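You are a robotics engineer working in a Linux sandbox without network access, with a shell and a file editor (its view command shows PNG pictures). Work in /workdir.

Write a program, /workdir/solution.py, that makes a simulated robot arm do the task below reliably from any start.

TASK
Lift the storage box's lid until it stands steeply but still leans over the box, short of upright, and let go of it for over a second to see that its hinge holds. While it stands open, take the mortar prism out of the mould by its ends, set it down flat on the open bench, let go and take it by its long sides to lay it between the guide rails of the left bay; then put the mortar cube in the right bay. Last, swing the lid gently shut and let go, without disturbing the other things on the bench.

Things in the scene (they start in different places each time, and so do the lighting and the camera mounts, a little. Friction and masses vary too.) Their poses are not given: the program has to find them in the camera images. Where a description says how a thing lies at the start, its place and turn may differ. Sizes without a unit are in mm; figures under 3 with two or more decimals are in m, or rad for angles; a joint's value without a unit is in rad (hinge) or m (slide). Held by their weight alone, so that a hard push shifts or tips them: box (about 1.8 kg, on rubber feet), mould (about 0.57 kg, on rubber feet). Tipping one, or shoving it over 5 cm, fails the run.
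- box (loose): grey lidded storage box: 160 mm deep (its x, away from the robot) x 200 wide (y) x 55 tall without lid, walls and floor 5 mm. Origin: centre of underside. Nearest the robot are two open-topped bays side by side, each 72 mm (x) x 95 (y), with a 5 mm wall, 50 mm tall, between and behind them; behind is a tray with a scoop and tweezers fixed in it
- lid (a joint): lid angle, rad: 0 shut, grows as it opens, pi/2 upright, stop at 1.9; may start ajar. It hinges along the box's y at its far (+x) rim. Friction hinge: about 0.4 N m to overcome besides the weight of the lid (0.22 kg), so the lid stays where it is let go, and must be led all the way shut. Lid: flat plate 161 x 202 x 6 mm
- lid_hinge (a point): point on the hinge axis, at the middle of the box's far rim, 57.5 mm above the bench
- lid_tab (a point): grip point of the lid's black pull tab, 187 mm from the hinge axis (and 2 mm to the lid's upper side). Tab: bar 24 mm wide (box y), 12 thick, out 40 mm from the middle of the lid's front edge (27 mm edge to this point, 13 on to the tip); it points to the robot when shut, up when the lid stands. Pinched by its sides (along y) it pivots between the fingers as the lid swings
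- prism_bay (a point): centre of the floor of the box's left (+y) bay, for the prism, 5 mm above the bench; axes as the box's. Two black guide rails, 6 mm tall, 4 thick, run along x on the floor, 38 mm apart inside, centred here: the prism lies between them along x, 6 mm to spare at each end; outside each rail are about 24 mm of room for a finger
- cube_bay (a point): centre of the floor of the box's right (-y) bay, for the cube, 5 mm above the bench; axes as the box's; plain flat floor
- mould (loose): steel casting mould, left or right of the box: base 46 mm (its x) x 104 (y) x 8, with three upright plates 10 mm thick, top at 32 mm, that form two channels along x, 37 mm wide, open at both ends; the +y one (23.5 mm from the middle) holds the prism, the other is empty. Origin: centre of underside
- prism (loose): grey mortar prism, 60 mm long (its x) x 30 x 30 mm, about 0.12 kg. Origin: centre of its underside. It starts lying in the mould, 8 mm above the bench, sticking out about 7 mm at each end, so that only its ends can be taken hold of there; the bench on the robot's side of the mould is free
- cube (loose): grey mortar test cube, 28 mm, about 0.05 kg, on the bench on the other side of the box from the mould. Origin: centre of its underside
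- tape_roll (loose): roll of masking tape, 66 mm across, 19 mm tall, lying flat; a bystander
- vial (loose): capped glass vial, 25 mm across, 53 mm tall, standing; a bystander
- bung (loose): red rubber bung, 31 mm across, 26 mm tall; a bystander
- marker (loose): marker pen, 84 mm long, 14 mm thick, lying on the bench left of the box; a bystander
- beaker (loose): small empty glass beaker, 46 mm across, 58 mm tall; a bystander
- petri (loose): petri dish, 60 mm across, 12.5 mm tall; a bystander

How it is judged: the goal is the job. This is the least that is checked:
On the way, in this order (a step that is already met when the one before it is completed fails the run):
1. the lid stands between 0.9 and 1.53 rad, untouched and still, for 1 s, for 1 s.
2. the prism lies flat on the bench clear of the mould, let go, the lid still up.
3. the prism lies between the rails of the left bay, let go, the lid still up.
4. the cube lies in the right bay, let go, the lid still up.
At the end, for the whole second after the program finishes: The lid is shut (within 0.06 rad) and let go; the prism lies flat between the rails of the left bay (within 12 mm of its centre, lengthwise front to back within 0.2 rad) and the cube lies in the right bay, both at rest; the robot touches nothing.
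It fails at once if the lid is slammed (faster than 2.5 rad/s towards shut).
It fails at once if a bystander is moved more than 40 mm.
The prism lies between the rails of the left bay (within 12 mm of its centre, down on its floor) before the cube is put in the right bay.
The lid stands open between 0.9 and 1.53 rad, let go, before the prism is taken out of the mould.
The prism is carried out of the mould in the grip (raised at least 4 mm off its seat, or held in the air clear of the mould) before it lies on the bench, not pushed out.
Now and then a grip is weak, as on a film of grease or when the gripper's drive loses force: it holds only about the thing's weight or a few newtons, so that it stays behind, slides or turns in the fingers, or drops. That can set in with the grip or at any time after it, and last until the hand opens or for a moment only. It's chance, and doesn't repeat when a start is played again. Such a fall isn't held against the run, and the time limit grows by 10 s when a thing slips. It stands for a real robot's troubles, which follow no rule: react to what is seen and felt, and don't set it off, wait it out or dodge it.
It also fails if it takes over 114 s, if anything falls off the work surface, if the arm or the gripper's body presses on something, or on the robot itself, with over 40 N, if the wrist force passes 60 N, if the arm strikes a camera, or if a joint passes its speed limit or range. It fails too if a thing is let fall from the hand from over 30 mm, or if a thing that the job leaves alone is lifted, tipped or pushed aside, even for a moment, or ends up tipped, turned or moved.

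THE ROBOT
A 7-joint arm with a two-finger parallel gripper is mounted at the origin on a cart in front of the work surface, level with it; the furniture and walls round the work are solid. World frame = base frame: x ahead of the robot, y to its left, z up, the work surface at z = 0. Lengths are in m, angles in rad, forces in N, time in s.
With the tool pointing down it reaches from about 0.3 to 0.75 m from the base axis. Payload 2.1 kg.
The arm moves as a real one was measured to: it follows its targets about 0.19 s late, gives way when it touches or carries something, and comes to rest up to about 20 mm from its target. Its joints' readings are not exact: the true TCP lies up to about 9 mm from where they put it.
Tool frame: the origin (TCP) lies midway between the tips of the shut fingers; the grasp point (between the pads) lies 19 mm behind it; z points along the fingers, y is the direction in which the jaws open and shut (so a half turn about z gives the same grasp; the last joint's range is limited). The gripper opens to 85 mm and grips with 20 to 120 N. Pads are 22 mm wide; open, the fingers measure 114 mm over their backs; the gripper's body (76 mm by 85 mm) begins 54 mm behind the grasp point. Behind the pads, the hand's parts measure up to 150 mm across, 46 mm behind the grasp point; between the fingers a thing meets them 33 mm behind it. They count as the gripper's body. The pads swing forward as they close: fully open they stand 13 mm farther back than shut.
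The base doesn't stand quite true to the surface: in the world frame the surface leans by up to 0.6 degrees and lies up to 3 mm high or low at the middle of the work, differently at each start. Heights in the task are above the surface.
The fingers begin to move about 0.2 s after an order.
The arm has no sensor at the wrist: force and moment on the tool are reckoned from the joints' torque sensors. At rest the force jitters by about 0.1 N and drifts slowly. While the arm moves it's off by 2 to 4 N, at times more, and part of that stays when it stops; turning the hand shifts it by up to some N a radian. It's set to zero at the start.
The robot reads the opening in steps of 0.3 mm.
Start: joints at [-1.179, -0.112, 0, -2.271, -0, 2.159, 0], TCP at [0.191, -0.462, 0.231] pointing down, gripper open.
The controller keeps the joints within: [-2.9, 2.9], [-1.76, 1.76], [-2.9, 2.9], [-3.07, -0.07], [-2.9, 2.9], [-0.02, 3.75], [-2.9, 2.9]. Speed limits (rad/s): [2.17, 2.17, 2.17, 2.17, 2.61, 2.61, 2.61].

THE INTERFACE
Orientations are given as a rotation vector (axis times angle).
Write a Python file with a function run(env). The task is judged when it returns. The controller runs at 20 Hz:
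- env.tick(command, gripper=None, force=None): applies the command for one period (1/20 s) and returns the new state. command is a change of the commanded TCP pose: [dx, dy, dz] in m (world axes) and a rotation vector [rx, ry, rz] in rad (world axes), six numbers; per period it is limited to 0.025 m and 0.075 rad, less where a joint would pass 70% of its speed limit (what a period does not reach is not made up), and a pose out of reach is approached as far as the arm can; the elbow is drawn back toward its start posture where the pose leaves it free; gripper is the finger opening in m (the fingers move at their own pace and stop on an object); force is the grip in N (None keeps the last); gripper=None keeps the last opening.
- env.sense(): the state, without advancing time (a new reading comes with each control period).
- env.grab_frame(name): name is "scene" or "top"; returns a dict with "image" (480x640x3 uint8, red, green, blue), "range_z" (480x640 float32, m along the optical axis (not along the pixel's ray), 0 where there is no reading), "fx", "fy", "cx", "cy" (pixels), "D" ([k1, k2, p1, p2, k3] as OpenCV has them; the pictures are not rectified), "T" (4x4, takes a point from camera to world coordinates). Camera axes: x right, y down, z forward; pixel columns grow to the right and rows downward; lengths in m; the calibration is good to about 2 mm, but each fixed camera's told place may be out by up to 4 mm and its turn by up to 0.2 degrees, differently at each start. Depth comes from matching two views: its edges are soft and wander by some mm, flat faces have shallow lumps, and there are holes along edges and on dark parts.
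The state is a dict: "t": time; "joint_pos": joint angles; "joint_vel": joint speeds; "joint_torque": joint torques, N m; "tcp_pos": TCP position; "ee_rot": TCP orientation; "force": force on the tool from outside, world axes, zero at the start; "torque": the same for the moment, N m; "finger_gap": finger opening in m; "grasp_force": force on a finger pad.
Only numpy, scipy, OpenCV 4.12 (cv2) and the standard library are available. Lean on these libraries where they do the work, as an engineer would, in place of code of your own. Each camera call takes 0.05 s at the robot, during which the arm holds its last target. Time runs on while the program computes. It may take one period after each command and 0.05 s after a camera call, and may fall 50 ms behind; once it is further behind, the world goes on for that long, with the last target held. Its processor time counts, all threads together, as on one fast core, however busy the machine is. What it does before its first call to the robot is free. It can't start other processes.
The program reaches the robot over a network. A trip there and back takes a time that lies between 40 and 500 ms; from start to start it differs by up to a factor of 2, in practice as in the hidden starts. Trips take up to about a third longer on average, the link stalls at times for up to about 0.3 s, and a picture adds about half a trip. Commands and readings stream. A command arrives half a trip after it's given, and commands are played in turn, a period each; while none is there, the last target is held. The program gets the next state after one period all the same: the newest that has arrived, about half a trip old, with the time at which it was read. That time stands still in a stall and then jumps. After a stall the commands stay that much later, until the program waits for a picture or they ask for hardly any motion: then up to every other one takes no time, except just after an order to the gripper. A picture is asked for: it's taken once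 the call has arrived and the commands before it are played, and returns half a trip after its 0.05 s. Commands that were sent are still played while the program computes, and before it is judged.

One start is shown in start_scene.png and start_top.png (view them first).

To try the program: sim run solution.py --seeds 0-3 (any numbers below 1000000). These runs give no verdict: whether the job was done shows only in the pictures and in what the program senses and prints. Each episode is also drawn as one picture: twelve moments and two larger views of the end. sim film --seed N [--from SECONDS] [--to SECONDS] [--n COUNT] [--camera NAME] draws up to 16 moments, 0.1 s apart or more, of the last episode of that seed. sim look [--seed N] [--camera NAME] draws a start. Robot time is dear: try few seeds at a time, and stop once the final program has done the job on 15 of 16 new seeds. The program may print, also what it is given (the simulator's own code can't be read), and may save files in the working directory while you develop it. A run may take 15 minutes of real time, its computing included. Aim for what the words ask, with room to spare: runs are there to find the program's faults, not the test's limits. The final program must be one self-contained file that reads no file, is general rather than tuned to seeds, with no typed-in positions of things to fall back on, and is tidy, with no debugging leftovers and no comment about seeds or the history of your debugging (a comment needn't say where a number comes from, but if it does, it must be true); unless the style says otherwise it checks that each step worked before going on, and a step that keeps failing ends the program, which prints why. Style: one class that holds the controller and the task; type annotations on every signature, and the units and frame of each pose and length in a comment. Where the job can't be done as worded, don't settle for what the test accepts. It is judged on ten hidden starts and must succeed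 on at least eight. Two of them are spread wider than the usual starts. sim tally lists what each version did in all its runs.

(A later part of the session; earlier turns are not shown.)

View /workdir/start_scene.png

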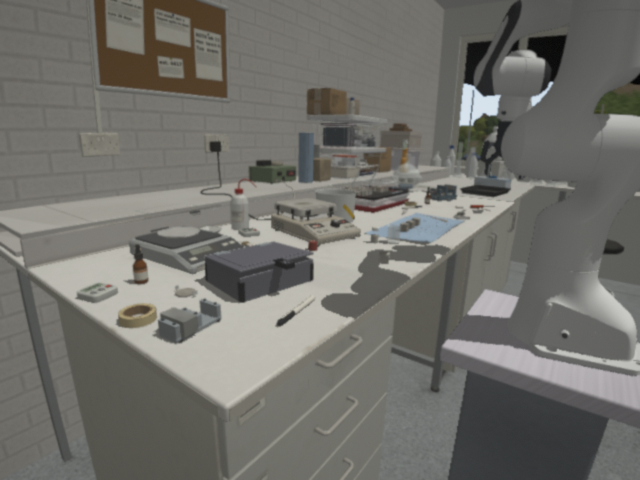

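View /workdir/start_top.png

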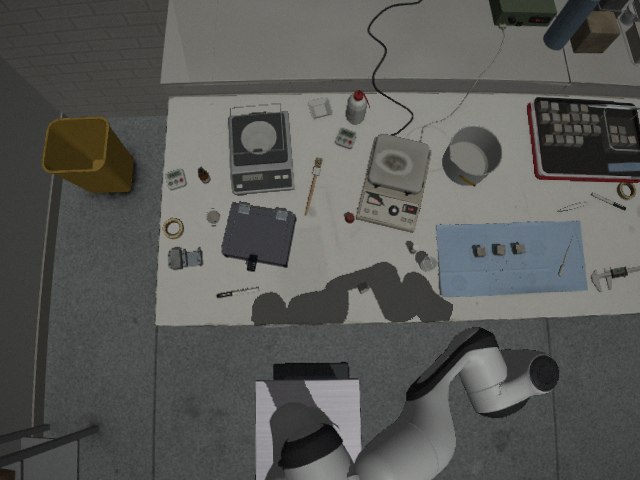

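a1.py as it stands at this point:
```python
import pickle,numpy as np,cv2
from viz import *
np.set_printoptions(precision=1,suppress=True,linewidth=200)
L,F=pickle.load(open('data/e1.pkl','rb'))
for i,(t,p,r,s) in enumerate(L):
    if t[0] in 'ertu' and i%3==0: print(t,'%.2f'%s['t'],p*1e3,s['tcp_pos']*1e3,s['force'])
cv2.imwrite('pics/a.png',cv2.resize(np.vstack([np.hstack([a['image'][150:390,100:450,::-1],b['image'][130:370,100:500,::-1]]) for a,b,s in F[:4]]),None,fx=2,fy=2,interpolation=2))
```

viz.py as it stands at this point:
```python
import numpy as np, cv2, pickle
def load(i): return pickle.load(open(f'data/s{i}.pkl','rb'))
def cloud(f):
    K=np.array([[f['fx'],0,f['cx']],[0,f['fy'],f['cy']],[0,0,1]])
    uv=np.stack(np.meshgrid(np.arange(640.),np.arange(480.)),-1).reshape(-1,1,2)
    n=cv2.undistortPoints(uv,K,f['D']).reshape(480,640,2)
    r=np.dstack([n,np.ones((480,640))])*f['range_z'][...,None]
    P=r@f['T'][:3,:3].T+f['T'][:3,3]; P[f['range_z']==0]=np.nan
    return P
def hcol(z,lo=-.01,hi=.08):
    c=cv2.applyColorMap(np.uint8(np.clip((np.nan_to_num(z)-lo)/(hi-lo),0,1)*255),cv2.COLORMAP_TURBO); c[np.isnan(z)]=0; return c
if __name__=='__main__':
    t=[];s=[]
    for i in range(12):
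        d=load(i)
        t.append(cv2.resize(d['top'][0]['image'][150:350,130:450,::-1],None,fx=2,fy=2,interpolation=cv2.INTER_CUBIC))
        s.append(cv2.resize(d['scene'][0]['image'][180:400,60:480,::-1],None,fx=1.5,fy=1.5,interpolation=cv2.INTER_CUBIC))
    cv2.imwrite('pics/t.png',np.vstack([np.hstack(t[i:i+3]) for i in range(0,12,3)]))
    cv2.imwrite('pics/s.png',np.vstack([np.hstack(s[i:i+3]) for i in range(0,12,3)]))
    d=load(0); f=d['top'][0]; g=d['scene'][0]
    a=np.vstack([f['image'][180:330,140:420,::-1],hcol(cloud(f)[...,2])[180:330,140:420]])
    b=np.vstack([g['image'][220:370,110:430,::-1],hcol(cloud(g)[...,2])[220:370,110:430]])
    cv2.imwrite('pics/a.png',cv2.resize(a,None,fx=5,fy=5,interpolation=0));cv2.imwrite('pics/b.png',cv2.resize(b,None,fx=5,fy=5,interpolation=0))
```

```bash
cd /workdir; cat > part1.py <<'E'
"""Open the storage box, stow the mortar prism and the cube in it, and shut it again.

Things are found in the top camera's height map and then placed exactly by fitting their edges
to its colour picture. Camera and arm are tied together by touch: the bench gives z, the tip of
the lid's tab gives the box's x, and the pinch on the tab gives the box's y.

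Units: m, rad, N and s throughout, unless a comment says otherwise.
Frames and poses:
  base frame   the robot's world frame, as its joint readings have it
  bench frame  the world as the top camera sees it, levelled so that the bench is z = 0
  thing pose   [x, y, z, yaw] of the centre of a thing's underside, bench frame
  hand pose    [x, y, z, yaw, lean] of the TCP, bench frame; at yaw 0 the jaws open along y, at
               lean 0 the fingers point down, and a positive lean draws the wrist back
  block        (centre, size, pitch about y) of a cuboid, in the frame of the thing it is part of
"""
from collections import deque
from types import SimpleNamespace
from typing import Any, Callable, Optional, Sequence

import cv2
import numpy as np
from scipy import ndimage
from scipy.spatial.transform import Rotation

Array = np.ndarray
Block = tuple[Sequence[float], Sequence[float], float]
View = SimpleNamespace  # image, K, D, T (camera to bench frame), points (m, bench frame)

# The things: sizes in m along their own axes, points in m in the box's frame.
PRISM = np.array([0.060, 0.030, 0.030])
CUBE = np.array([0.028, 0.028, 0.028])
BOX = np.array([0.160, 0.200, 0.055])
HINGE = np.array([0.080, 0.0, 0.0575])
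PRISM_BAY = np.array([-0.039, 0.04875, 0.005])
CUBE_BAY = np.array([-0.039, -0.04875, 0.005])
PRISM_SEAT = np.array([0.0, 0.0235, 0.008])  # m, mould frame
TAB_GRIP, TAB_TIP = 0.187, 0.200  # m from the hinge axis
TAB_WIDTH = 0.024  # m

# The height map: m, bench frame; rows run along x and columns along y, over the arm's reach.
CELL = 0.003
MAP_ORIGIN = np.array([0.24, -0.63])
MAP_SHAPE = (210, 420)
MAP_XY = np.moveaxis(np.indices(MAP_SHAPE), 0, -1) * CELL + MAP_ORIGIN


# ---------------------------------------------------------------------------------- geometry

def from_frame(pose: Array, points: Array) -> Array:
    """Points (m) in the frame of a thing pose, given in the bench frame."""
    return np.asarray(points) @ Rotation.from_euler("z", pose[3]).as_matrix().T + pose[:3]


def to_frame(pose: Array, points: Array) -> Array:
    """Points (m) in the bench frame, given in the frame of a thing pose."""
    return (np.asarray(points) - pose[:3]) @ Rotation.from_euler("z", pose[3]).as_matrix()


def nearest_turn(yaw: float, wanted: float, period: float) -> float:
    """The angle nearest to `wanted` that equals `yaw` up to whole periods (all rad)."""
    return yaw + period * round((wanted - yaw) / period)


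def lid_point(angle: float, radius: float, rise: float) -> Array:
    """The point (m, box frame) `radius` m along the lid and `rise` m to its upper side."""
    cos, sin = np.cos(angle), np.sin(angle)
    return HINGE + [rise * sin - radius * cos, 0.0, radius * sin + rise * cos]


def box_blocks(angle: float) -> list[Block]:
    """The box's walls, and its lid and tab opened by `angle` rad."""
    return [*(((x, 0, 0.0275), (0.005, 0.200, 0.055), 0.0) for x in (-0.0775, 0.0775)),
            *(((0, y, 0.0275), (0.160, 0.005, 0.055), 0.0) for y in (-0.0975, 0.0975)),
            ((-0.0005, 0, 0.025), (0.005, 0.190, 0.050), 0.0),
            ((-0.039, 0, 0.025), (0.072, 0.005, 0.050), 0.0),
            (lid_point(angle, 0.080, 0.001), (0.161, 0.202, 0.006), angle),
            (lid_point(angle, 0.180, 0.002), (0.040, TAB_WIDTH, 0.012), angle)]


def mould_blocks() -> list[Block]:
    """The mould with the prism in it."""
    return [((0, 0, 0.004), (0.046, 0.104, 0.008), 0.0),
            *(((0, y, 0.020), (0.046, 0.010, 0.024), 0.0) for y in (-0.047, 0.0, 0.047)),
            (PRISM_SEAT + [0, 0, PRISM[2] / 2], PRISM, 0.0)]


def solid_blocks(size: Array) -> list[Block]:
    """A plain cuboid of the given size (m)."""
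    return [((0, 0, size[2] / 2), size, 0.0)]


def footprint(pose: Array, size: Array, margin: float) -> Array:
    """Mask of the map's cells within `margin` m of a cuboid (size in m) at a thing pose."""
    local = to_frame(pose, np.dstack([MAP_XY, np.zeros(MAP_SHAPE)]))
    return np.all(np.abs(local[..., :2]) < size[:2] / 2 + margin, axis=-1)


# ------------------------------------------------------------------------------------ vision

def make_view(frames: list[dict], level: Optional[tuple[Array, float]] = None) -> View:
    """Average frames of one camera; `level` is (4x4 world to bench frame, depth scale)."""
    to_bench, scale = level or (np.eye(4), 1.0)
    first = frames[0]
    K = np.array([[first["fx"], 0, first["cx"]], [0, first["fy"], first["cy"]], [0, 0, 1]])
    T = to_bench @ first["T"]
    ranges = np.array([frame["range_z"] for frame in frames])
    rows, cols = np.nonzero(ranges.any(axis=0))
    depth = scale * ranges.sum(axis=0)[rows, cols] / (ranges > 0).sum(axis=0)[rows, cols]
    rays = cv2.undistortPoints(np.float32(np.c_[cols, rows])[:, None], K, first["D"])[:, 0]
    points = np.c_[rays * depth[:, None], depth] @ T[:3, :3].T + T[:3, 3]
    on_map = np.all((points[:, :2] > MAP_XY[0, 0]) & (points[:, :2] < MAP_XY[-1, -1]), axis=1)
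    image = np.mean([frame["image"] for frame in frames], axis=0, dtype=np.float32)
    return View(image=image, K=K, D=first["D"], T=T, points=points[on_map])


def find_level(view: View) -> tuple[Array, float]:
    """The turn (4x4, world to bench frame) and depth scale that put the bench at z = 0."""
    points = view.points[np.abs(view.points[:, 2]) < 0.025]
    centre, normal = np.median(points, axis=0), np.array([0.0, 0.0, 1.0])
    for band in (0.012, 0.008, 0.006, 0.006):  # m either side of the plane
        flat = points[np.abs((points - centre) @ normal) < band]
        centre = flat.mean(axis=0)
        normal = np.linalg.eigh(np.cov(flat.T))[1][:, 0]
        normal *= np.sign(normal[2])
    scale = view.T[2, 3] / (view.T[2, 3] - centre[2])
    pivot = centre * [1, 1, 0]
    to_bench = np.eye(4)
    to_bench[:3, :3] = Rotation.from_rotvec(np.cross(normal, [0, 0, 1])).as_matrix()
    to_bench[:3, 3] = pivot - to_bench[:3, :3] @ pivot
    return to_bench, scale


def project(view: View, points: Array) -> Array:
    """Pixels (column, row) of points (n x 3, m, bench frame)."""
    in_camera = (points - view.T[:3, 3]) @ view.T[:3, :3]
    return cv2.projectPoints(in_camera, np.zeros(3), np.zeros(3), view.K, view.D)[0][:, 0]


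def height_map(view: View) -> Array:
    """Height (m) above the bench of what stands on it; NaN in cells that are not seen."""
    points = view.points[(view.points[:, 2] > -0.03) & (view.points[:, 2] < 0.15)]
    cells = np.ravel_multi_index(np.rint((points[:, :2] - MAP_ORIGIN) / CELL).astype(int).T,
                                 MAP_SHAPE)
    total, count = (ndimage.gaussian_filter(
        np.bincount(cells, weights, np.prod(MAP_SHAPE)).reshape(MAP_SHAPE), 0.8)
        for weights in (points[:, 2], np.ones(len(points))))
    return np.float32(total / np.where(count > 0.05, count, np.nan))


def match_heights(heights: Array, blocks: list[Block], yaws: Array,
                  margin: float) -> tuple[Array, Array]:
    """Slide a shape with `margin` m of bare bench round it over a height map.

    Returns for each cell the share of the shape that is explained (1 at best) and its yaw (rad).
    """
    extent = np.max([np.abs(c[:2]) + np.divide(s[:2], 2) for c, s, _ in blocks], axis=0) + margin
    half = int(np.linalg.norm(extent) / CELL) + 1
    grid = np.moveaxis(np.mgrid[-half:half + 1, -half:half + 1, :1][..., 0], 0, -1) * CELL
    padded = np.pad(np.nan_to_num(heights), half).astype(np.float32)
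    scores = []
    for yaw in yaws:
        local = to_frame(np.array([0, 0, 0, yaw]), grid)[..., :2]
        shape = np.max([np.all(np.abs(local - c[:2]) < np.divide(s[:2], 2), axis=-1)
                        * (c[2] + s[2] / 2) for c, s, _ in blocks], axis=0)
        shape = np.float32(ndimage.gaussian_filter(shape, 0.005 / CELL))
        mask = np.float32(np.all(np.abs(local) < extent, axis=-1))
        gain = (2 * cv2.matchTemplate(padded, shape * mask, cv2.TM_CCORR)
                - cv2.matchTemplate(padded ** 2, mask, cv2.TM_CCORR))
        scores.append(gain / np.sum(mask * shape ** 2))
    return np.max(scores, axis=0), yaws[np.argmax(scores, axis=0)]


def best_match(score: Array, yaw: Array, allowed: Array) -> tuple[Array, float]:
    """The thing pose and the score of the best of the allowed cells."""
    score = np.where(allowed, score, -np.inf)
    cell = np.unravel_index(np.argmax(score), MAP_SHAPE)
    return np.r_[MAP_XY[cell], 0.0, yaw[cell]], float(score[cell])


def hidden(view: View, blocks: list[Block], pose: Array, points: Array) -> Array:
    """Mask of the points (m, bench frame) that blocks at a thing pose hide from the camera."""
    covered = np.zeros(len(points), bool)
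    for centre, size, pitch in blocks:
        turn = Rotation.from_euler("y", pitch).as_matrix()
        start = (to_frame(pose, points) - centre) @ turn
        ray = (to_frame(pose, view.T[:3, 3]) - centre) @ turn - start + 1e-12
        half = np.divide(size, 2) - 1e-5
        crossings = np.array([(-half - start) / ray, (half - start) / ray])
        enter, leave = crossings.min(axis=0).max(axis=1), crossings.max(axis=0).min(axis=1)
        covered |= (enter < leave) & (leave > 0)
    return covered


def edge_pieces(blocks: list[Block]) -> Array:
    """The blocks' long edges, cut into pieces of five points (n x 5 x 3, m, thing's frame)."""
    pieces = []
    for centre, size, pitch in blocks:
        turn = Rotation.from_euler("y", pitch)
        for axis in (0, 1):
            count = round(size[axis] / 0.028)
            for side in ((-0.5, -0.5), (-0.5, 0.5), (0.5, -0.5), (0.5, 0.5)) if count else ():
                along = (np.arange(5 * count) + 1) / (5 * count + 1) - 0.5
                unit = np.insert(np.tile(side, (5 * count, 1)), axis, along, axis=1)
                pieces.extend((turn.apply(unit * size) + centre).reshape(count, 5, 3))
    return np.array(pieces)


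def fit_edges(view: View, blocks: list[Block], pose: Array, reach: float, turn: float) -> Array:
    """The thing pose, within `reach` m and `turn` rad, at which edges best meet the picture."""
    # Hue counts for more than brightness, since shadows change only the latter.
    colour = np.log(view.image + 25)
    colour = 3 * colour - 2 * colour.mean(axis=2, keepdims=True)
    pieces = edge_pieces(blocks)
    pieces = pieces[~hidden(view, blocks, pose, from_frame(pose, pieces[:, 2]))]
    for zoom, turns in ((1.0, 21), (0.2, 9)):
        steps = np.linspace(-reach, reach, 13) * zoom
        shifts = np.array([(x, y, 0.0) for x in steps for y in steps])
        pixel_shifts = project(view, pose[:3] + shifts) - project(view, pose[None, :3])
        yaws = pose[3] + np.linspace(-turn, turn, turns) * zoom
        scores = []
        for yaw in yaws:
            placed = from_frame(np.r_[pose[:3], yaw], pieces.reshape(-1, 3))
            pixels = project(view, placed).reshape(-1, 5, 2)
            across = (pixels[:, -1:] - pixels[:, :1])[..., ::-1] * [1, -1]
            across *= 0.7 / np.linalg.norm(across, axis=-1, keepdims=True)  # pixels
            one, other = (cv2.remap(colour, np.float32(side.reshape(-1, 2) + pixel_shifts[:, None]),
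                                    None, cv2.INTER_CUBIC)
                          for side in (pixels + across, pixels - across))
            contrast = (one - other).reshape(len(shifts), -1, 5, 3).sum(axis=2)
            scores.append(np.sqrt(np.linalg.norm(contrast, axis=-1)).sum(axis=1))
        best_yaw, best_shift = np.unravel_index(np.argmax(scores), (turns, len(shifts)))
        pose = np.r_[pose[:3] + shifts[best_shift], yaws[best_yaw]]
    return pose


def lid_angle(views: list[View], box: Array) -> Optional[float]:
    """The lid's angle (rad): that of the plane through the hinge that most of the depth lies on."""
    local = to_frame(box, np.vstack([view.points for view in views])) - HINGE
    radius = np.hypot(local[:, 0], local[:, 2])
    angles = np.arctan2(local[:, 2], -local[:, 0])
    keep = (radius > 0.06) & (radius < 0.15) & (np.abs(local[:, 1]) < 0.085) & (angles > -0.08)
    if keep.sum() < 100:
        return None
    angles, radius = angles[keep], radius[keep]
    trials = np.arange(0.0, 1.95, 0.01)
    on_plane = np.abs(angles - trials[:, None]) * radius < 0.007
    angle = float(np.median(angles[on_plane[np.argmax(on_plane.sum(axis=1))]]))
    # The cameras see the plate's upper face while it is low and its lower face once it stands.
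    return angle - 0.035 if angle < 0.6 else angle + 0.02


def find_box(top: View, scene: View, heights: Array) -> tuple[Array, float]:
    """The box's thing pose and its lid's angle (rad)."""
    score, yaw = match_heights(np.minimum(heights, 0.06), box_blocks(0.0),
                               np.arange(-0.78, 0.79, 0.06), 0.02)
    box, quality = best_match(score, yaw, np.linalg.norm(MAP_XY, axis=-1) < 0.76)
    for reach, turn in ((0.014, 0.12), (0.004, 0.03)):
        angle = lid_angle([top, scene], box)
        if quality < 0.7 or angle is None:
            raise RuntimeError("the box is not to be seen")
        box = fit_edges(top, box_blocks(angle), box, reach, turn)
    return box, max(angle, 0.0)


def find_mould(top: View, heights: Array, box: Array) -> Array:
    """The thing pose of the mould, which stands beside the box with the prism in it."""
    beside = footprint(box, np.array([0.5, 1.0]), 0.0) & ~footprint(box, BOX, 0.03)
    mould, quality = best_match(
        *match_heights(heights, mould_blocks(), np.arange(-1.2, 1.21, 0.1), 0.012), beside)
    if quality < 0.5:
        raise RuntimeError("the mould with the prism is not to be seen")
    return fit_edges(top, mould_blocks(), mould, 0.011, 0.3)


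def find_cube(top: View, scene: View, heights: Array, box: Array, mould: Array) -> Array:
    """The thing pose of the cube: a low, evenly grey lump across the box from the mould."""
    score, _ = match_heights(heights, solid_blocks(CUBE), np.array([0.0]), 0.014)
    side = -np.sign(to_frame(box, mould[:3])[1])
    face = np.array([(x, y, CUBE[2]) for x in np.linspace(-0.009, 0.009, 5)
                     for y in np.linspace(-0.009, 0.009, 5)])  # m, cube frame
    tall = scene.points[(scene.points[:, 2] > 0.04) & (scene.points[:, 2] < 0.08), :2]
    found = []
    for cell in zip(*np.nonzero((score == ndimage.maximum_filter(score, 9)) & (score > 0.25))):
        pose = np.r_[MAP_XY[cell], 0.0, 0.0]
        local = to_frame(box, pose[:3])
        if not 0.11 < side * local[1] < 0.5 or np.linalg.norm(pose[:2]) > 0.78:
            continue
        pose = fit_edges(top, solid_blocks(CUBE), pose, 0.009, np.pi / 4)
        pixels = np.float32(project(top, from_frame(pose, face)))[None]
        colours = cv2.remap(top.image, pixels, None, cv2.INTER_LINEAR)[0]
        saturation = np.ptp(colours.mean(axis=0)) / colours.mean(axis=0).max()
        mottle = colours.mean(axis=1).std() / colours.mean()
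        is_tall = np.sum(np.linalg.norm(tall - pose[:2], axis=1) < 0.03) > 5
        merit = score[cell] - 3 * max(saturation - 0.2, 0) - 3 * mottle - 0.4 * is_tall
        print('   cand',pose.round(3),np.round([score[cell],saturation,mottle,is_tall,merit],2),local.round(2))  #DBG
        found.append((merit, pose))
    merit, pose = max(found, key=lambda entry: entry[0], default=(0.0, None))
    if merit < 0.1:
        raise RuntimeError("the cube is not to be seen")
    return pose


def room_maps(top: View, scene: View, heights: Array) -> Array:
    """Distance (m) from each cell to anything, to anything tall, and to the bench's edge."""
    # Things too low for the top camera's depth show from the side, or as fine dark detail.
    grey = np.log(top.image.mean(axis=2) + 10)
    detail = cv2.morphologyEx(grey, cv2.MORPH_BLACKHAT, np.ones((7, 7), np.uint8))
    corners = np.dstack([MAP_XY, np.zeros(MAP_SHAPE)])[1::3, 1::3]
    pixels = project(top, corners.reshape(-1, 3)).reshape(*corners.shape[:2], 2)
    detail = cv2.remap(detail, cv2.resize(np.float32(pixels), MAP_SHAPE[::-1]), None,
                       cv2.INTER_LINEAR)
    near_side = np.linalg.norm(MAP_XY - scene.T[:2, 3], axis=-1) < 0.85
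    things = (heights > 0.014) | (detail > 0.2) | (near_side & (height_map(scene) > 0.008))
    bench = ndimage.binary_fill_holes(np.isfinite(heights))
    return CELL * np.array([ndimage.distance_transform_edt(free)
                            for free in (~things, ~(heights > 0.043), bench)])
E
cat > tp.py <<'E'
import sys,time
from part1 import *
from viz import load
def draw(v,blocks,pose,half,z):
    c=project(v,pose[None,:3]+[0,0,.02])[0].astype(int)-half
    im=cv2.resize(np.uint8(np.clip(v.image[c[1]:c[1]+2*half,c[0]:c[0]+2*half,::-1]*1.4,0,255)),None,fx=z,fy=z,interpolation=cv2.INTER_CUBIC)
    P=from_frame(pose,edge_pieces(blocks).reshape(-1,3));P=P[~hidden(v,blocks,pose,P)]
    for u in (project(v,P)-c+.5)*z-.5: cv2.circle(im,tuple(np.rint(u).astype(int)),1,(0,0,255),-1)
    return im
if __name__=='__main__':
  ims=[];rm=[]
  for i in range(int(sys.argv[1]),int(sys.argv[1])+12):
    d=load(i);t=time.process_time()
    top,sc=[make_view(f,find_level(make_view(f))) for f in (d['top'],d['scene'][:1])]
    H=height_map(top);box,a=find_box(top,sc,H);m=find_mould(top,H,box);c=find_cube(top,sc,H,box,m);r=room_maps(top,sc,H)
    print(i,box.round(3),np.round([a,lid_angle([top],box),lid_angle([sc],box) or -1],3),m.round(3),c.round(3),round(time.process_time()-t,2))
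    ims.append(np.hstack([draw(top,box_blocks(a),box,50,4),np.vstack([draw(top,mould_blocks(),m,25,5)[25:225],draw(top,solid_blocks(CUBE),c,25,10)[150:350,125:375]])]))
    rm.append(np.uint8(np.clip(np.moveaxis(r,0,-1)[::-1,::-1]/[.06,.09,.045],0,1).min(2)*200+55*(r.min(0)[::-1,::-1]>0)))
  cv2.imwrite('pics/a.png',np.vstack([np.hstack(ims[i:i+3]) for i in range(0,12,3)]))
  cv2.imwrite('pics/b.png',np.vstack([np.hstack(rm[i:i+3]) for i in range(0,12,3)]))
E
OMP_NUM_THREADS=1 python tp.py 0
```

View /workdir/pics/a.png

View /workdir/pics/b.png

```text
   cand [ 0.37  -0.303  0.     0.707] [0.33 0.06 0.   0.   0.32] [-0.15 -0.4   0.  ]
   cand [ 0.375 -0.147  0.    -0.314] [0.36 0.06 0.   0.   0.35] [-0.15 -0.25  0.  ]
   cand [ 0.397 -0.405  0.     0.157] [0.34 0.07 0.   0.   0.33] [-0.11 -0.5   0.  ]
   cand [ 0.432 -0.141  0.    -0.785] [0.41 0.06 0.   0.   0.4 ] [-0.09 -0.25  0.  ]
   cand [ 0.467 -0.283  0.    -0.707] [0.9  0.11 0.04 0.   0.78] [-0.04 -0.38  0.  ]
   cand [ 0.48  -0.406  0.    -0.079] [ 0.38  0.04  0.07  1.   -0.22] [-0.02 -0.49  0.  ]
   cand [ 0.542 -0.07   0.    -0.746] [ 0.4   0.06  0.01  1.   -0.02] [ 0.03 -0.16  0.  ]
   cand [ 0.659 -0.146  0.    -0.511] [ 0.34  0.55  0.24  0.   -1.45] [ 0.16 -0.23  0.  ]
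0 [ 0.524  0.094  0.    -0.046] [0.231 0.231 0.232] [ 0.503  0.362  0.    -0.3  ] [ 0.467 -0.283  0.    -0.707] 1.31
   cand [0.403 0.313 0.    0.471] [0.35 0.11 0.   0.   0.34] [-0.13  0.27  0.  ]
   cand [0.396 0.381 0.    0.746] [0.3  0.11 0.   0.   0.29] [-0.11  0.34  0.  ]
   cand [0.419 0.221 0.    0.   ] [ 0.53  0.11  0.3   0.   -0.38] [-0.13  0.17  0.  ]
   cand [0.43  0.256 0.    0.157] [0.28 0.11 0.   0.   0.27] [-0.09  0.22  0.  ]
   cand [0.458 0.391 0.    0.785] [0.27 0.11 0.   0.   0.26] [-0.06  0.34  0.  ]
   cand [ 0.512  0.377  0.    -0.825] [0.33 0.11 0.   0.   0.31] [0.   0.31 0.  ]
   cand [0.594 0.324 0.    0.079] [0.87 0.15 0.04 0.   0.75] [0.07 0.24 0.  ]
   cand [ 0.667  0.253  0.    -0.707] [ 0.45  0.15  0.18  0.   -0.08] [0.12 0.16 0.  ]
1 [0.57  0.071 0.    0.179] [0.136 0.136 0.136] [ 0.484 -0.252  0.    -0.115] [0.594 0.324 0.    0.079] 1.21
   cand [ 0.414  0.281  0.    -0.903] [0.37 0.07 0.   0.   0.36] [-0.16  0.24  0.  ]
   cand [0.435 0.373 0.    0.039] [0.64 0.07 0.   0.   0.63] [-0.16  0.33  0.  ]
   cand [ 0.437  0.22   0.    -0.864] [0.91 0.12 0.04 0.   0.78] [-0.13  0.17  0.  ]
   cand [0.488 0.455 0.    0.628] [0.36 0.06 0.01 0.   0.32] [-0.12  0.4   0.  ]
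   cand [ 0.526  0.454  0.    -0.55 ] [0.35 0.07 0.   0.   0.33] [-0.06  0.41  0.  ]
   cand [0.545 0.164 0.    0.628] [0.31 0.08 0.01 0.   0.29] [0.   0.15 0.  ]
   cand [0.595 0.21  0.    0.589] [0.36 0.08 0.   0.   0.35] [0.04 0.19 0.  ]
   cand [0.615 0.442 0.    0.707] [0.26 0.07 0.   0.   0.25] [0.01 0.42 0.  ]
   cand [ 0.642  0.339  0.    -0.785] [0.29 0.08 0.03 0.   0.19] [0.06 0.32 0.  ]
   cand [0.649 0.161 0.    0.942] [0.27 0.07 0.   0.   0.25] [0.09 0.15 0.  ]
   cand [0.65  0.388 0.    0.079] [ 0.54  0.15  0.18  0.   -0.01] [0.05 0.39 0.  ]
   cand [0.668 0.379 0.    0.353] [0.58 0.14 0.17 0.   0.07] [0.07 0.36 0.  ]
2 [ 0.529  0.026  0.    -0.166] [0.2   0.203 0.181] [ 0.438 -0.22   0.    -0.315] [ 0.437  0.22   0.    -0.864] 1.32
   cand [ 0.352  0.382  0.    -0.628] [0.39 0.05 0.   0.   0.38] [-0.17  0.4   0.  ]
   cand [ 0.357  0.291  0.    -0.196] [0.25 0.05 0.   0.   0.24] [-0.17  0.32  0.  ]
   cand [ 0.38   0.174  0.    -0.707] [0.38 0.05 0.   0.   0.36] [-0.16  0.18  0.  ]
   cand [0.404 0.234 0.    0.079] [0.9  0.09 0.04 0.   0.78] [-0.13  0.26  0.  ]
   cand [0.425 0.351 0.    0.589] [0.43 0.05 0.   0.   0.42] [-0.11  0.38  0.  ]
   cand [0.447 0.449 0.    0.668] [0.36 0.05 0.02 0.   0.31] [-0.07  0.45  0.  ]
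   cand [ 0.498  0.232  0.    -0.314] [ 0.49  0.05  0.37  0.   -0.61] [-0.04  0.25  0.  ]
   cand [ 0.523  0.273  0.    -0.668] [0.28 0.05 0.   0.   0.27] [0.  0.3 0. ]
   cand [0.576 0.126 0.    0.628] [0.28 0.05 0.   0.   0.26] [0.03 0.15 0.  ]
   cand [ 0.561  0.211  0.    -0.196] [0.44 0.05 0.   0.   0.42] [0.03 0.21 0.  ]
   cand [0.637 0.313 0.    0.628] [0.36 0.05 0.   0.   0.35] [0.1  0.34 0.  ]
   cand [ 0.651  0.287  0.    -0.825] [0.47 0.11 0.09 0.   0.2 ] [0.12 0.31 0.  ]
   cand [0.656 0.381 0.    0.118] [ 0.52  0.13  0.19  0.   -0.05] [0.13 0.38 0.  ]
3 [ 0.543 -0.014  0.     0.033] [0.205 0.21  0.194] [ 0.482 -0.283  0.    -0.26 ] [0.404 0.234 0.    0.079] 1.39
   cand [ 0.347 -0.253  0.     0.55 ] [0.35 0.02 0.   0.   0.34] [-0.18 -0.27  0.  ]
   cand [ 0.355 -0.322  0.    -0.785] [0.35 0.03 0.   0.   0.34] [-0.17 -0.33  0.  ]
   cand [ 0.373 -0.462  0.    -0.432] [0.43 0.02 0.   0.   0.42] [-0.16 -0.48  0.  ]
   cand [ 0.402 -0.436  0.    -0.039] [0.66 0.19 0.01 0.   0.62] [-0.12 -0.45  0.  ]
   cand [ 0.445 -0.198  0.     0.707] [0.37 0.02 0.   0.   0.36] [-0.1  -0.21  0.  ]
   cand [ 0.479 -0.353  0.    -0.785] [ 0.5   0.01  0.05  1.   -0.06] [-0.06 -0.36  0.  ]
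   cand [ 0.486 -0.379  0.     0.942] [ 0.29  0.01  0.13  1.   -0.51] [-0.03 -0.4   0.  ]
   cand [ 0.496 -0.435  0.    -0.353] [0.4  0.16 0.01 0.   0.37] [-0.02 -0.45  0.  ]
   cand [ 0.512 -0.226  0.     0.628] [0.82 0.1  0.04 0.   0.7 ] [-0.02 -0.23  0.  ]
   cand [ 0.563 -0.338  0.     0.746] [0.83 0.01 0.27 0.   0.01] [ 0.04 -0.35  0.  ]
   cand [ 0.562 -0.293  0.    -0.432] [0.59 0.02 0.   0.   0.58] [ 0.04 -0.29  0.  ]
   cand [ 0.632 -0.455  0.     0.628] [0.33 0.02 0.   0.   0.31] [ 0.1  -0.46  0.  ]
   cand [ 0.651 -0.143  0.    -0.275] [ 0.36  0.55  0.3   1.   -1.98] [ 0.11 -0.14  0.  ]
4 [ 0.549  0.009  0.    -0.058] [0.118 0.109 0.135] [0.477 0.304 0.    0.24 ] [ 0.512 -0.226  0.     0.628] 1.33
   cand [ 0.37  -0.158  0.     0.668] [0.3  0.04 0.   0.   0.29] [-0.19 -0.24  0.  ]
   cand [ 0.397 -0.33   0.     0.511] [0.43 0.04 0.   0.   0.43] [-0.16 -0.4   0.  ]
   cand [ 0.433 -0.371  0.    -0.196] [ 0.45  0.01  0.08  1.   -0.2 ] [-0.12 -0.44  0.  ]
   cand [ 0.427 -0.04   0.    -0.079] [0.44 0.04 0.   0.   0.42] [-0.15 -0.11  0.  ]
   cand [ 0.447 -0.408  0.     0.314] [ 0.3   0.02  0.14  1.   -0.53] [-0.1  -0.48  0.  ]
   cand [ 0.476 -0.308  0.     0.55 ] [0.41 0.04 0.   0.   0.4 ] [-0.08 -0.38  0.  ]
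   cand [ 0.473 -0.193  0.    -0.668] [0.35 0.04 0.   0.   0.34] [-0.09 -0.26  0.  ]
   cand [ 0.506 -0.25   0.    -0.628] [0.34 0.04 0.   0.   0.33] [-0.06 -0.32  0.  ]
   cand [ 0.545 -0.239  0.    -0.668] [0.87 0.13 0.05 0.   0.73] [-0.01 -0.31  0.  ]
   cand [ 0.581 -0.39   0.     0.746] [ 0.81  0.    0.32  0.   -0.16] [ 0.04 -0.45  0.  ]
   cand [ 0.652 -0.107  0.    -0.118] [ 0.89  0.58  0.27  0.   -1.03] [ 0.08 -0.16  0.  ]
   cand [ 0.688 -0.098  0.    -0.039] [0.37 0.04 0.   0.   0.36] [ 0.13 -0.13  0.  ]
5 [ 0.584  0.057  0.    -0.087] [0.162 0.157 0.171] [ 0.504  0.316  0.    -0.345] [ 0.545 -0.239  0.    -0.668] 1.32
   cand [ 0.382 -0.313  0.     0.393] [0.43 0.01 0.   0.   0.41] [-0.17 -0.33  0.  ]
   cand [ 0.408 -0.44   0.     0.157] [0.66 0.19 0.01 0.   0.63] [-0.13 -0.45  0.  ]
   cand [ 0.466 -0.438  0.    -0.079] [0.54 0.17 0.01 0.   0.52] [-0.08 -0.45  0.  ]
   cand [ 0.491 -0.357  0.    -0.668] [ 0.3   0.02  0.05  1.   -0.25] [-0.06 -0.36  0.  ]
   cand [ 0.536 -0.159  0.     0.668] [0.32 0.01 0.   0.   0.31] [-0.02 -0.17  0.  ]
   cand [ 0.564 -0.25   0.    -0.628] [0.35 0.01 0.01 0.   0.33] [ 0.01 -0.26  0.  ]
   cand [ 0.573 -0.409  0.    -0.942] [ 0.56  0.02  0.26  0.   -0.21] [ 0.03 -0.41  0.  ]
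   cand [ 0.585 -0.224  0.     0.039] [0.89 0.08 0.04 0.   0.78] [ 0.03 -0.22  0.  ]
   cand [ 0.703 -0.142  0.     0.668] [0.32 0.01 0.   0.   0.31] [ 0.16 -0.13  0.  ]
6 [ 0.564  0.003  0.    -0.045] [0.094 0.093 0.099] [ 0.541  0.305  0.    -0.095] [ 0.585 -0.224  0.     0.039] 1.21
   cand [ 0.369 -0.399  0.     0.314] [0.25 0.01 0.   0.   0.24] [-0.22 -0.43  0.  ]
   cand [ 0.41  -0.436  0.    -0.039] [0.6  0.22 0.01 0.   0.52] [-0.18 -0.47  0.  ]
   cand [ 0.416 -0.294  0.     0.   ] [0.94 0.11 0.05 0.   0.78] [-0.16 -0.33  0.  ]
   cand [ 0.408 -0.192  0.    -0.942] [0.37 0.01 0.   0.   0.36] [-0.14 -0.23  0.  ]
   cand [ 0.438 -0.136  0.    -0.511] [0.5  0.01 0.   0.   0.49] [-0.12 -0.18  0.  ]
   cand [ 0.467 -0.374  0.     0.   ] [ 0.51  0.02  0.07  1.   -0.09] [-0.12 -0.41  0.  ]
   cand [ 0.482 -0.442  0.    -0.039] [ 0.32  0.22  0.01  1.   -0.18] [-0.11 -0.49  0.  ]
   cand [ 0.482 -0.413  0.     0.393] [ 0.28  0.04  0.13  1.   -0.5 ] [-0.1  -0.46  0.  ]
   cand [ 0.494 -0.133  0.     0.432] [0.33 0.01 0.   0.   0.32] [-0.05 -0.17  0.  ]
   cand [ 0.515 -0.177  0.     0.825] [0.32 0.01 0.   0.   0.3 ] [-0.04 -0.22  0.  ]
   cand [ 0.593 -0.092  0.    -0.314] [0.36 0.04 0.01 0.   0.33] [ 0.04 -0.14  0.  ]
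   cand [ 0.588 -0.371  0.    -0.942] [ 0.71  0.06  0.59  0.   -1.07] [ 0.01 -0.44  0.  ]
   cand [ 0.621 -0.109  0.    -0.589] [0.41 0.02 0.   0.   0.4 ] [ 0.08 -0.16  0.  ]
   cand [ 0.664 -0.145  0.    -0.471] [ 0.37  0.56  0.31  1.   -2.04] [ 0.11 -0.2   0.  ]
7 [0.533 0.05  0.    0.122] [0.227 0.227 0.229] [ 0.518  0.345  0.    -0.13 ] [ 0.416 -0.294  0.     0.   ] 1.3
   cand [ 0.362  0.251  0.    -0.118] [0.29 0.07 0.   0.   0.28] [-0.11  0.3   0.  ]
   cand [0.377 0.14  0.    0.942] [0.32 0.07 0.01 0.   0.31] [-0.12  0.2   0.  ]
   cand [ 0.388  0.431  0.    -0.236] [0.42 0.07 0.   0.   0.41] [-0.04  0.47  0.  ]
   cand [0.424 0.181 0.    0.   ] [0.58 0.02 0.06 0.   0.41] [-0.06  0.24  0.  ]
   cand [ 0.439  0.13   0.    -0.668] [0.26 0.07 0.   0.   0.25] [-0.05  0.18  0.  ]
   cand [ 0.444  0.387  0.    -0.668] [0.45 0.07 0.   0.   0.44] [-0.01  0.43  0.  ]
   cand [0.475 0.138 0.    0.785] [0.33 0.07 0.   0.   0.32] [-0.01  0.18  0.  ]
   cand [0.574 0.389 0.    0.55 ] [0.34 0.07 0.   0.   0.33] [0.12 0.41 0.  ]
   cand [ 0.579  0.292  0.    -0.707] [0.88 0.16 0.04 0.   0.77] [0.12 0.32 0.  ]
   cand [0.594 0.11  0.    0.196] [0.28 0.06 0.   0.   0.26] [0.1  0.14 0.  ]
   cand [0.623 0.353 0.    0.589] [0.35 0.07 0.   0.   0.33] [0.16 0.36 0.  ]
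   cand [ 0.626  0.434  0.    -0.511] [ 0.5   0.12  0.34  0.   -0.52] [0.18 0.45 0.  ]
   cand [ 0.64   0.405  0.    -0.118] [0.63 0.02 0.1  0.   0.31] [0.18 0.4  0.  ]
   cand [ 0.674  0.268  0.    -0.942] [0.42 0.07 0.   0.   0.4 ] [0.19 0.26 0.  ]
   cand [ 0.656  0.304  0.    -0.275] [0.32 0.19 0.04 0.   0.21] [0.2  0.31 0.  ]
   cand [0.717 0.211 0.    0.   ] [0.46 0.06 0.01 0.   0.44] [0.23 0.21 0.  ]
8 [ 0.524 -0.033  0.     0.188] [0.117 0.108 0.126] [ 0.439 -0.269  0.    -0.24 ] [ 0.579  0.292  0.    -0.707] 1.31
   cand [ 0.37  -0.063  0.    -0.825] [0.27 0.01 0.   0.   0.25] [-0.19 -0.16  0.  ]
   cand [ 0.368 -0.288  0.    -0.668] [0.33 0.01 0.   0.   0.31] [-0.21 -0.37  0.  ]
   cand [ 0.424 -0.01   0.    -0.55 ] [0.55 0.04 0.   0.   0.53] [-0.13 -0.11  0.  ]
   cand [ 0.419 -0.174  0.    -0.825] [0.38 0.01 0.   0.   0.36] [-0.15 -0.27  0.  ]
   cand [ 0.43  -0.126  0.    -0.157] [0.35 0.01 0.   0.   0.33] [-0.13 -0.23  0.  ]
   cand [ 0.442 -0.392  0.    -0.353] [ 0.42  0.04  0.06  1.   -0.16] [-0.16 -0.48  0.  ]
   cand [ 0.479 -0.154  0.     0.314] [0.39 0.01 0.01 0.   0.37] [-0.09 -0.25  0.  ]
   cand [ 0.502 -0.345  0.     0.55 ] [0.42 0.01 0.   0.   0.41] [-0.1  -0.45  0.  ]
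   cand [ 0.509 -0.182  0.    -0.275] [0.87 0.11 0.04 0.   0.75] [-0.06 -0.29  0.  ]
   cand [ 0.526 -0.25   0.    -0.825] [0.35 0.01 0.   0.   0.34] [-0.06 -0.36  0.  ]
   cand [ 0.568 -0.264  0.     0.079] [0.3  0.02 0.   0.   0.29] [-0.02 -0.38  0.  ]
   cand [ 0.565 -0.326  0.     0.157] [0.36 0.02 0.01 0.   0.34] [-0.02 -0.43  0.  ]
   cand [ 0.57  -0.362  0.    -0.825] [ 0.66  0.03  0.32  0.   -0.28] [-0.02 -0.48  0.  ]
   cand [ 0.677 -0.124  0.    -0.118] [ 0.95  0.56  0.34  0.   -1.15] [ 0.13 -0.26  0.  ]
   cand [ 0.719 -0.013  0.     0.55 ] [ 0.38  0.21  0.21  0.   -0.26] [ 0.17 -0.15  0.  ]
   cand [ 0.767 -0.025  0.     0.589] [ 0.57  0.22  0.21  0.   -0.14] [ 0.22 -0.19  0.  ]
9 [0.518 0.115 0.    0.171] [0.175 0.183 0.162] [0.492 0.378 0.    0.08 ] [ 0.509 -0.182  0.    -0.275] 1.43
   cand [ 0.355  0.156  0.    -0.236] [ 0.41  0.08  0.24  0.   -0.31] [-0.22  0.14  0.  ]
   cand [ 0.359  0.187  0.    -0.196] [ 0.48  0.07  0.3   0.   -0.44] [-0.22  0.19  0.  ]
   cand [ 0.391  0.231  0.    -0.314] [0.47 0.08 0.01 0.   0.45] [-0.18  0.22  0.  ]
   cand [0.423 0.441 0.    0.746] [0.4  0.08 0.01 0.   0.38] [-0.14  0.43  0.  ]
   cand [ 0.476  0.308  0.    -0.785] [0.34 0.08 0.   0.   0.33] [-0.1   0.29  0.  ]
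   cand [ 0.519  0.228  0.    -0.275] [0.28 0.07 0.01 0.   0.26] [-0.06  0.22  0.  ]
   cand [0.562 0.166 0.    0.668] [0.33 0.07 0.01 0.   0.31] [-0.03  0.15  0.  ]
   cand [0.588 0.226 0.    0.196] [0.88 0.11 0.03 0.   0.77] [0.01 0.22 0.  ]
   cand [0.604 0.449 0.    0.628] [0.45 0.08 0.   0.   0.43] [0.02 0.43 0.  ]
   cand [0.61  0.318 0.    0.825] [0.38 0.07 0.01 0.   0.37] [0.03 0.3  0.  ]
   cand [ 0.632  0.401  0.    -0.825] [ 0.58  0.2   0.25  0.   -0.18] [0.05 0.39 0.  ]
   cand [0.641 0.375 0.    0.942] [0.53 0.07 0.03 0.   0.44] [0.06 0.35 0.  ]
   cand [ 0.643  0.374  0.    -0.196] [0.5  0.07 0.05 0.   0.36] [0.08 0.35 0.  ]
   cand [0.653 0.228 0.    0.668] [0.44 0.07 0.   0.   0.43] [0.08 0.22 0.  ]
   cand [ 0.67   0.408  0.    -0.903] [0.51 0.12 0.09 0.   0.24] [0.09 0.39 0.  ]
   cand [0.682 0.312 0.    0.707] [0.29 0.07 0.   0.   0.28] [0.1 0.3 0. ]
   cand [0.702 0.159 0.    0.393] [0.4  0.07 0.   0.   0.39] [0.12 0.14 0.  ]
10 [0.585 0.012 0.    0.03 ] [0.267 0.263 0.278] [ 0.509 -0.232  0.    -0.16 ] [0.588 0.226 0.    0.196] 1.45
   cand [ 0.36  -0.375  0.     0.589] [0.37 0.06 0.   0.   0.36] [-0.19 -0.42  0.  ]
   cand [ 0.392 -0.437  0.     0.393] [0.52 0.17 0.12 0.   0.17] [-0.16 -0.48  0.  ]
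   cand [ 0.403 -0.092  0.     0.236] [0.26 0.06 0.01 0.   0.22] [-0.13 -0.13  0.  ]
   cand [ 0.418 -0.184  0.     0.393] [0.83 0.1  0.03 0.   0.73] [-0.12 -0.23  0.  ]
   cand [ 0.454 -0.369  0.     0.471] [ 0.31  0.03  0.02  1.   -0.16] [-0.1  -0.41  0.  ]
   cand [ 0.479 -0.104  0.    -0.314] [0.31 0.06 0.07 0.   0.1 ] [-0.07 -0.14  0.  ]
   cand [ 0.483 -0.382  0.    -0.628] [ 0.47  0.05  0.13  1.   -0.32] [-0.07 -0.44  0.  ]
   cand [ 0.509 -0.213  0.    -0.039] [0.33 0.06 0.   0.   0.32] [-0.04 -0.27  0.  ]
   cand [ 0.526 -0.391  0.    -0.746] [0.83 0.07 0.27 0.   0.02] [-0.02 -0.45  0.  ]
   cand [ 0.533 -0.096  0.    -0.393] [0.25 0.06 0.05 0.   0.1 ] [ 0.01 -0.14  0.  ]
   cand [ 0.608 -0.435  0.    -0.942] [0.31 0.19 0.06 0.   0.13] [ 0.06 -0.49  0.  ]
   cand [ 0.648 -0.126  0.    -0.275] [ 0.64  0.56  0.3   1.   -1.77] [ 0.12 -0.19  0.  ]
   cand [ 0.725 -0.141  0.    -0.157] [0.3  0.06 0.01 0.   0.29] [ 0.19 -0.21  0.  ]
11 [0.526 0.054 0.    0.057] [0.238 0.239 0.233] [ 0.468  0.315  0.    -0.125] [ 0.418 -0.184  0.     0.393] 1.35
```

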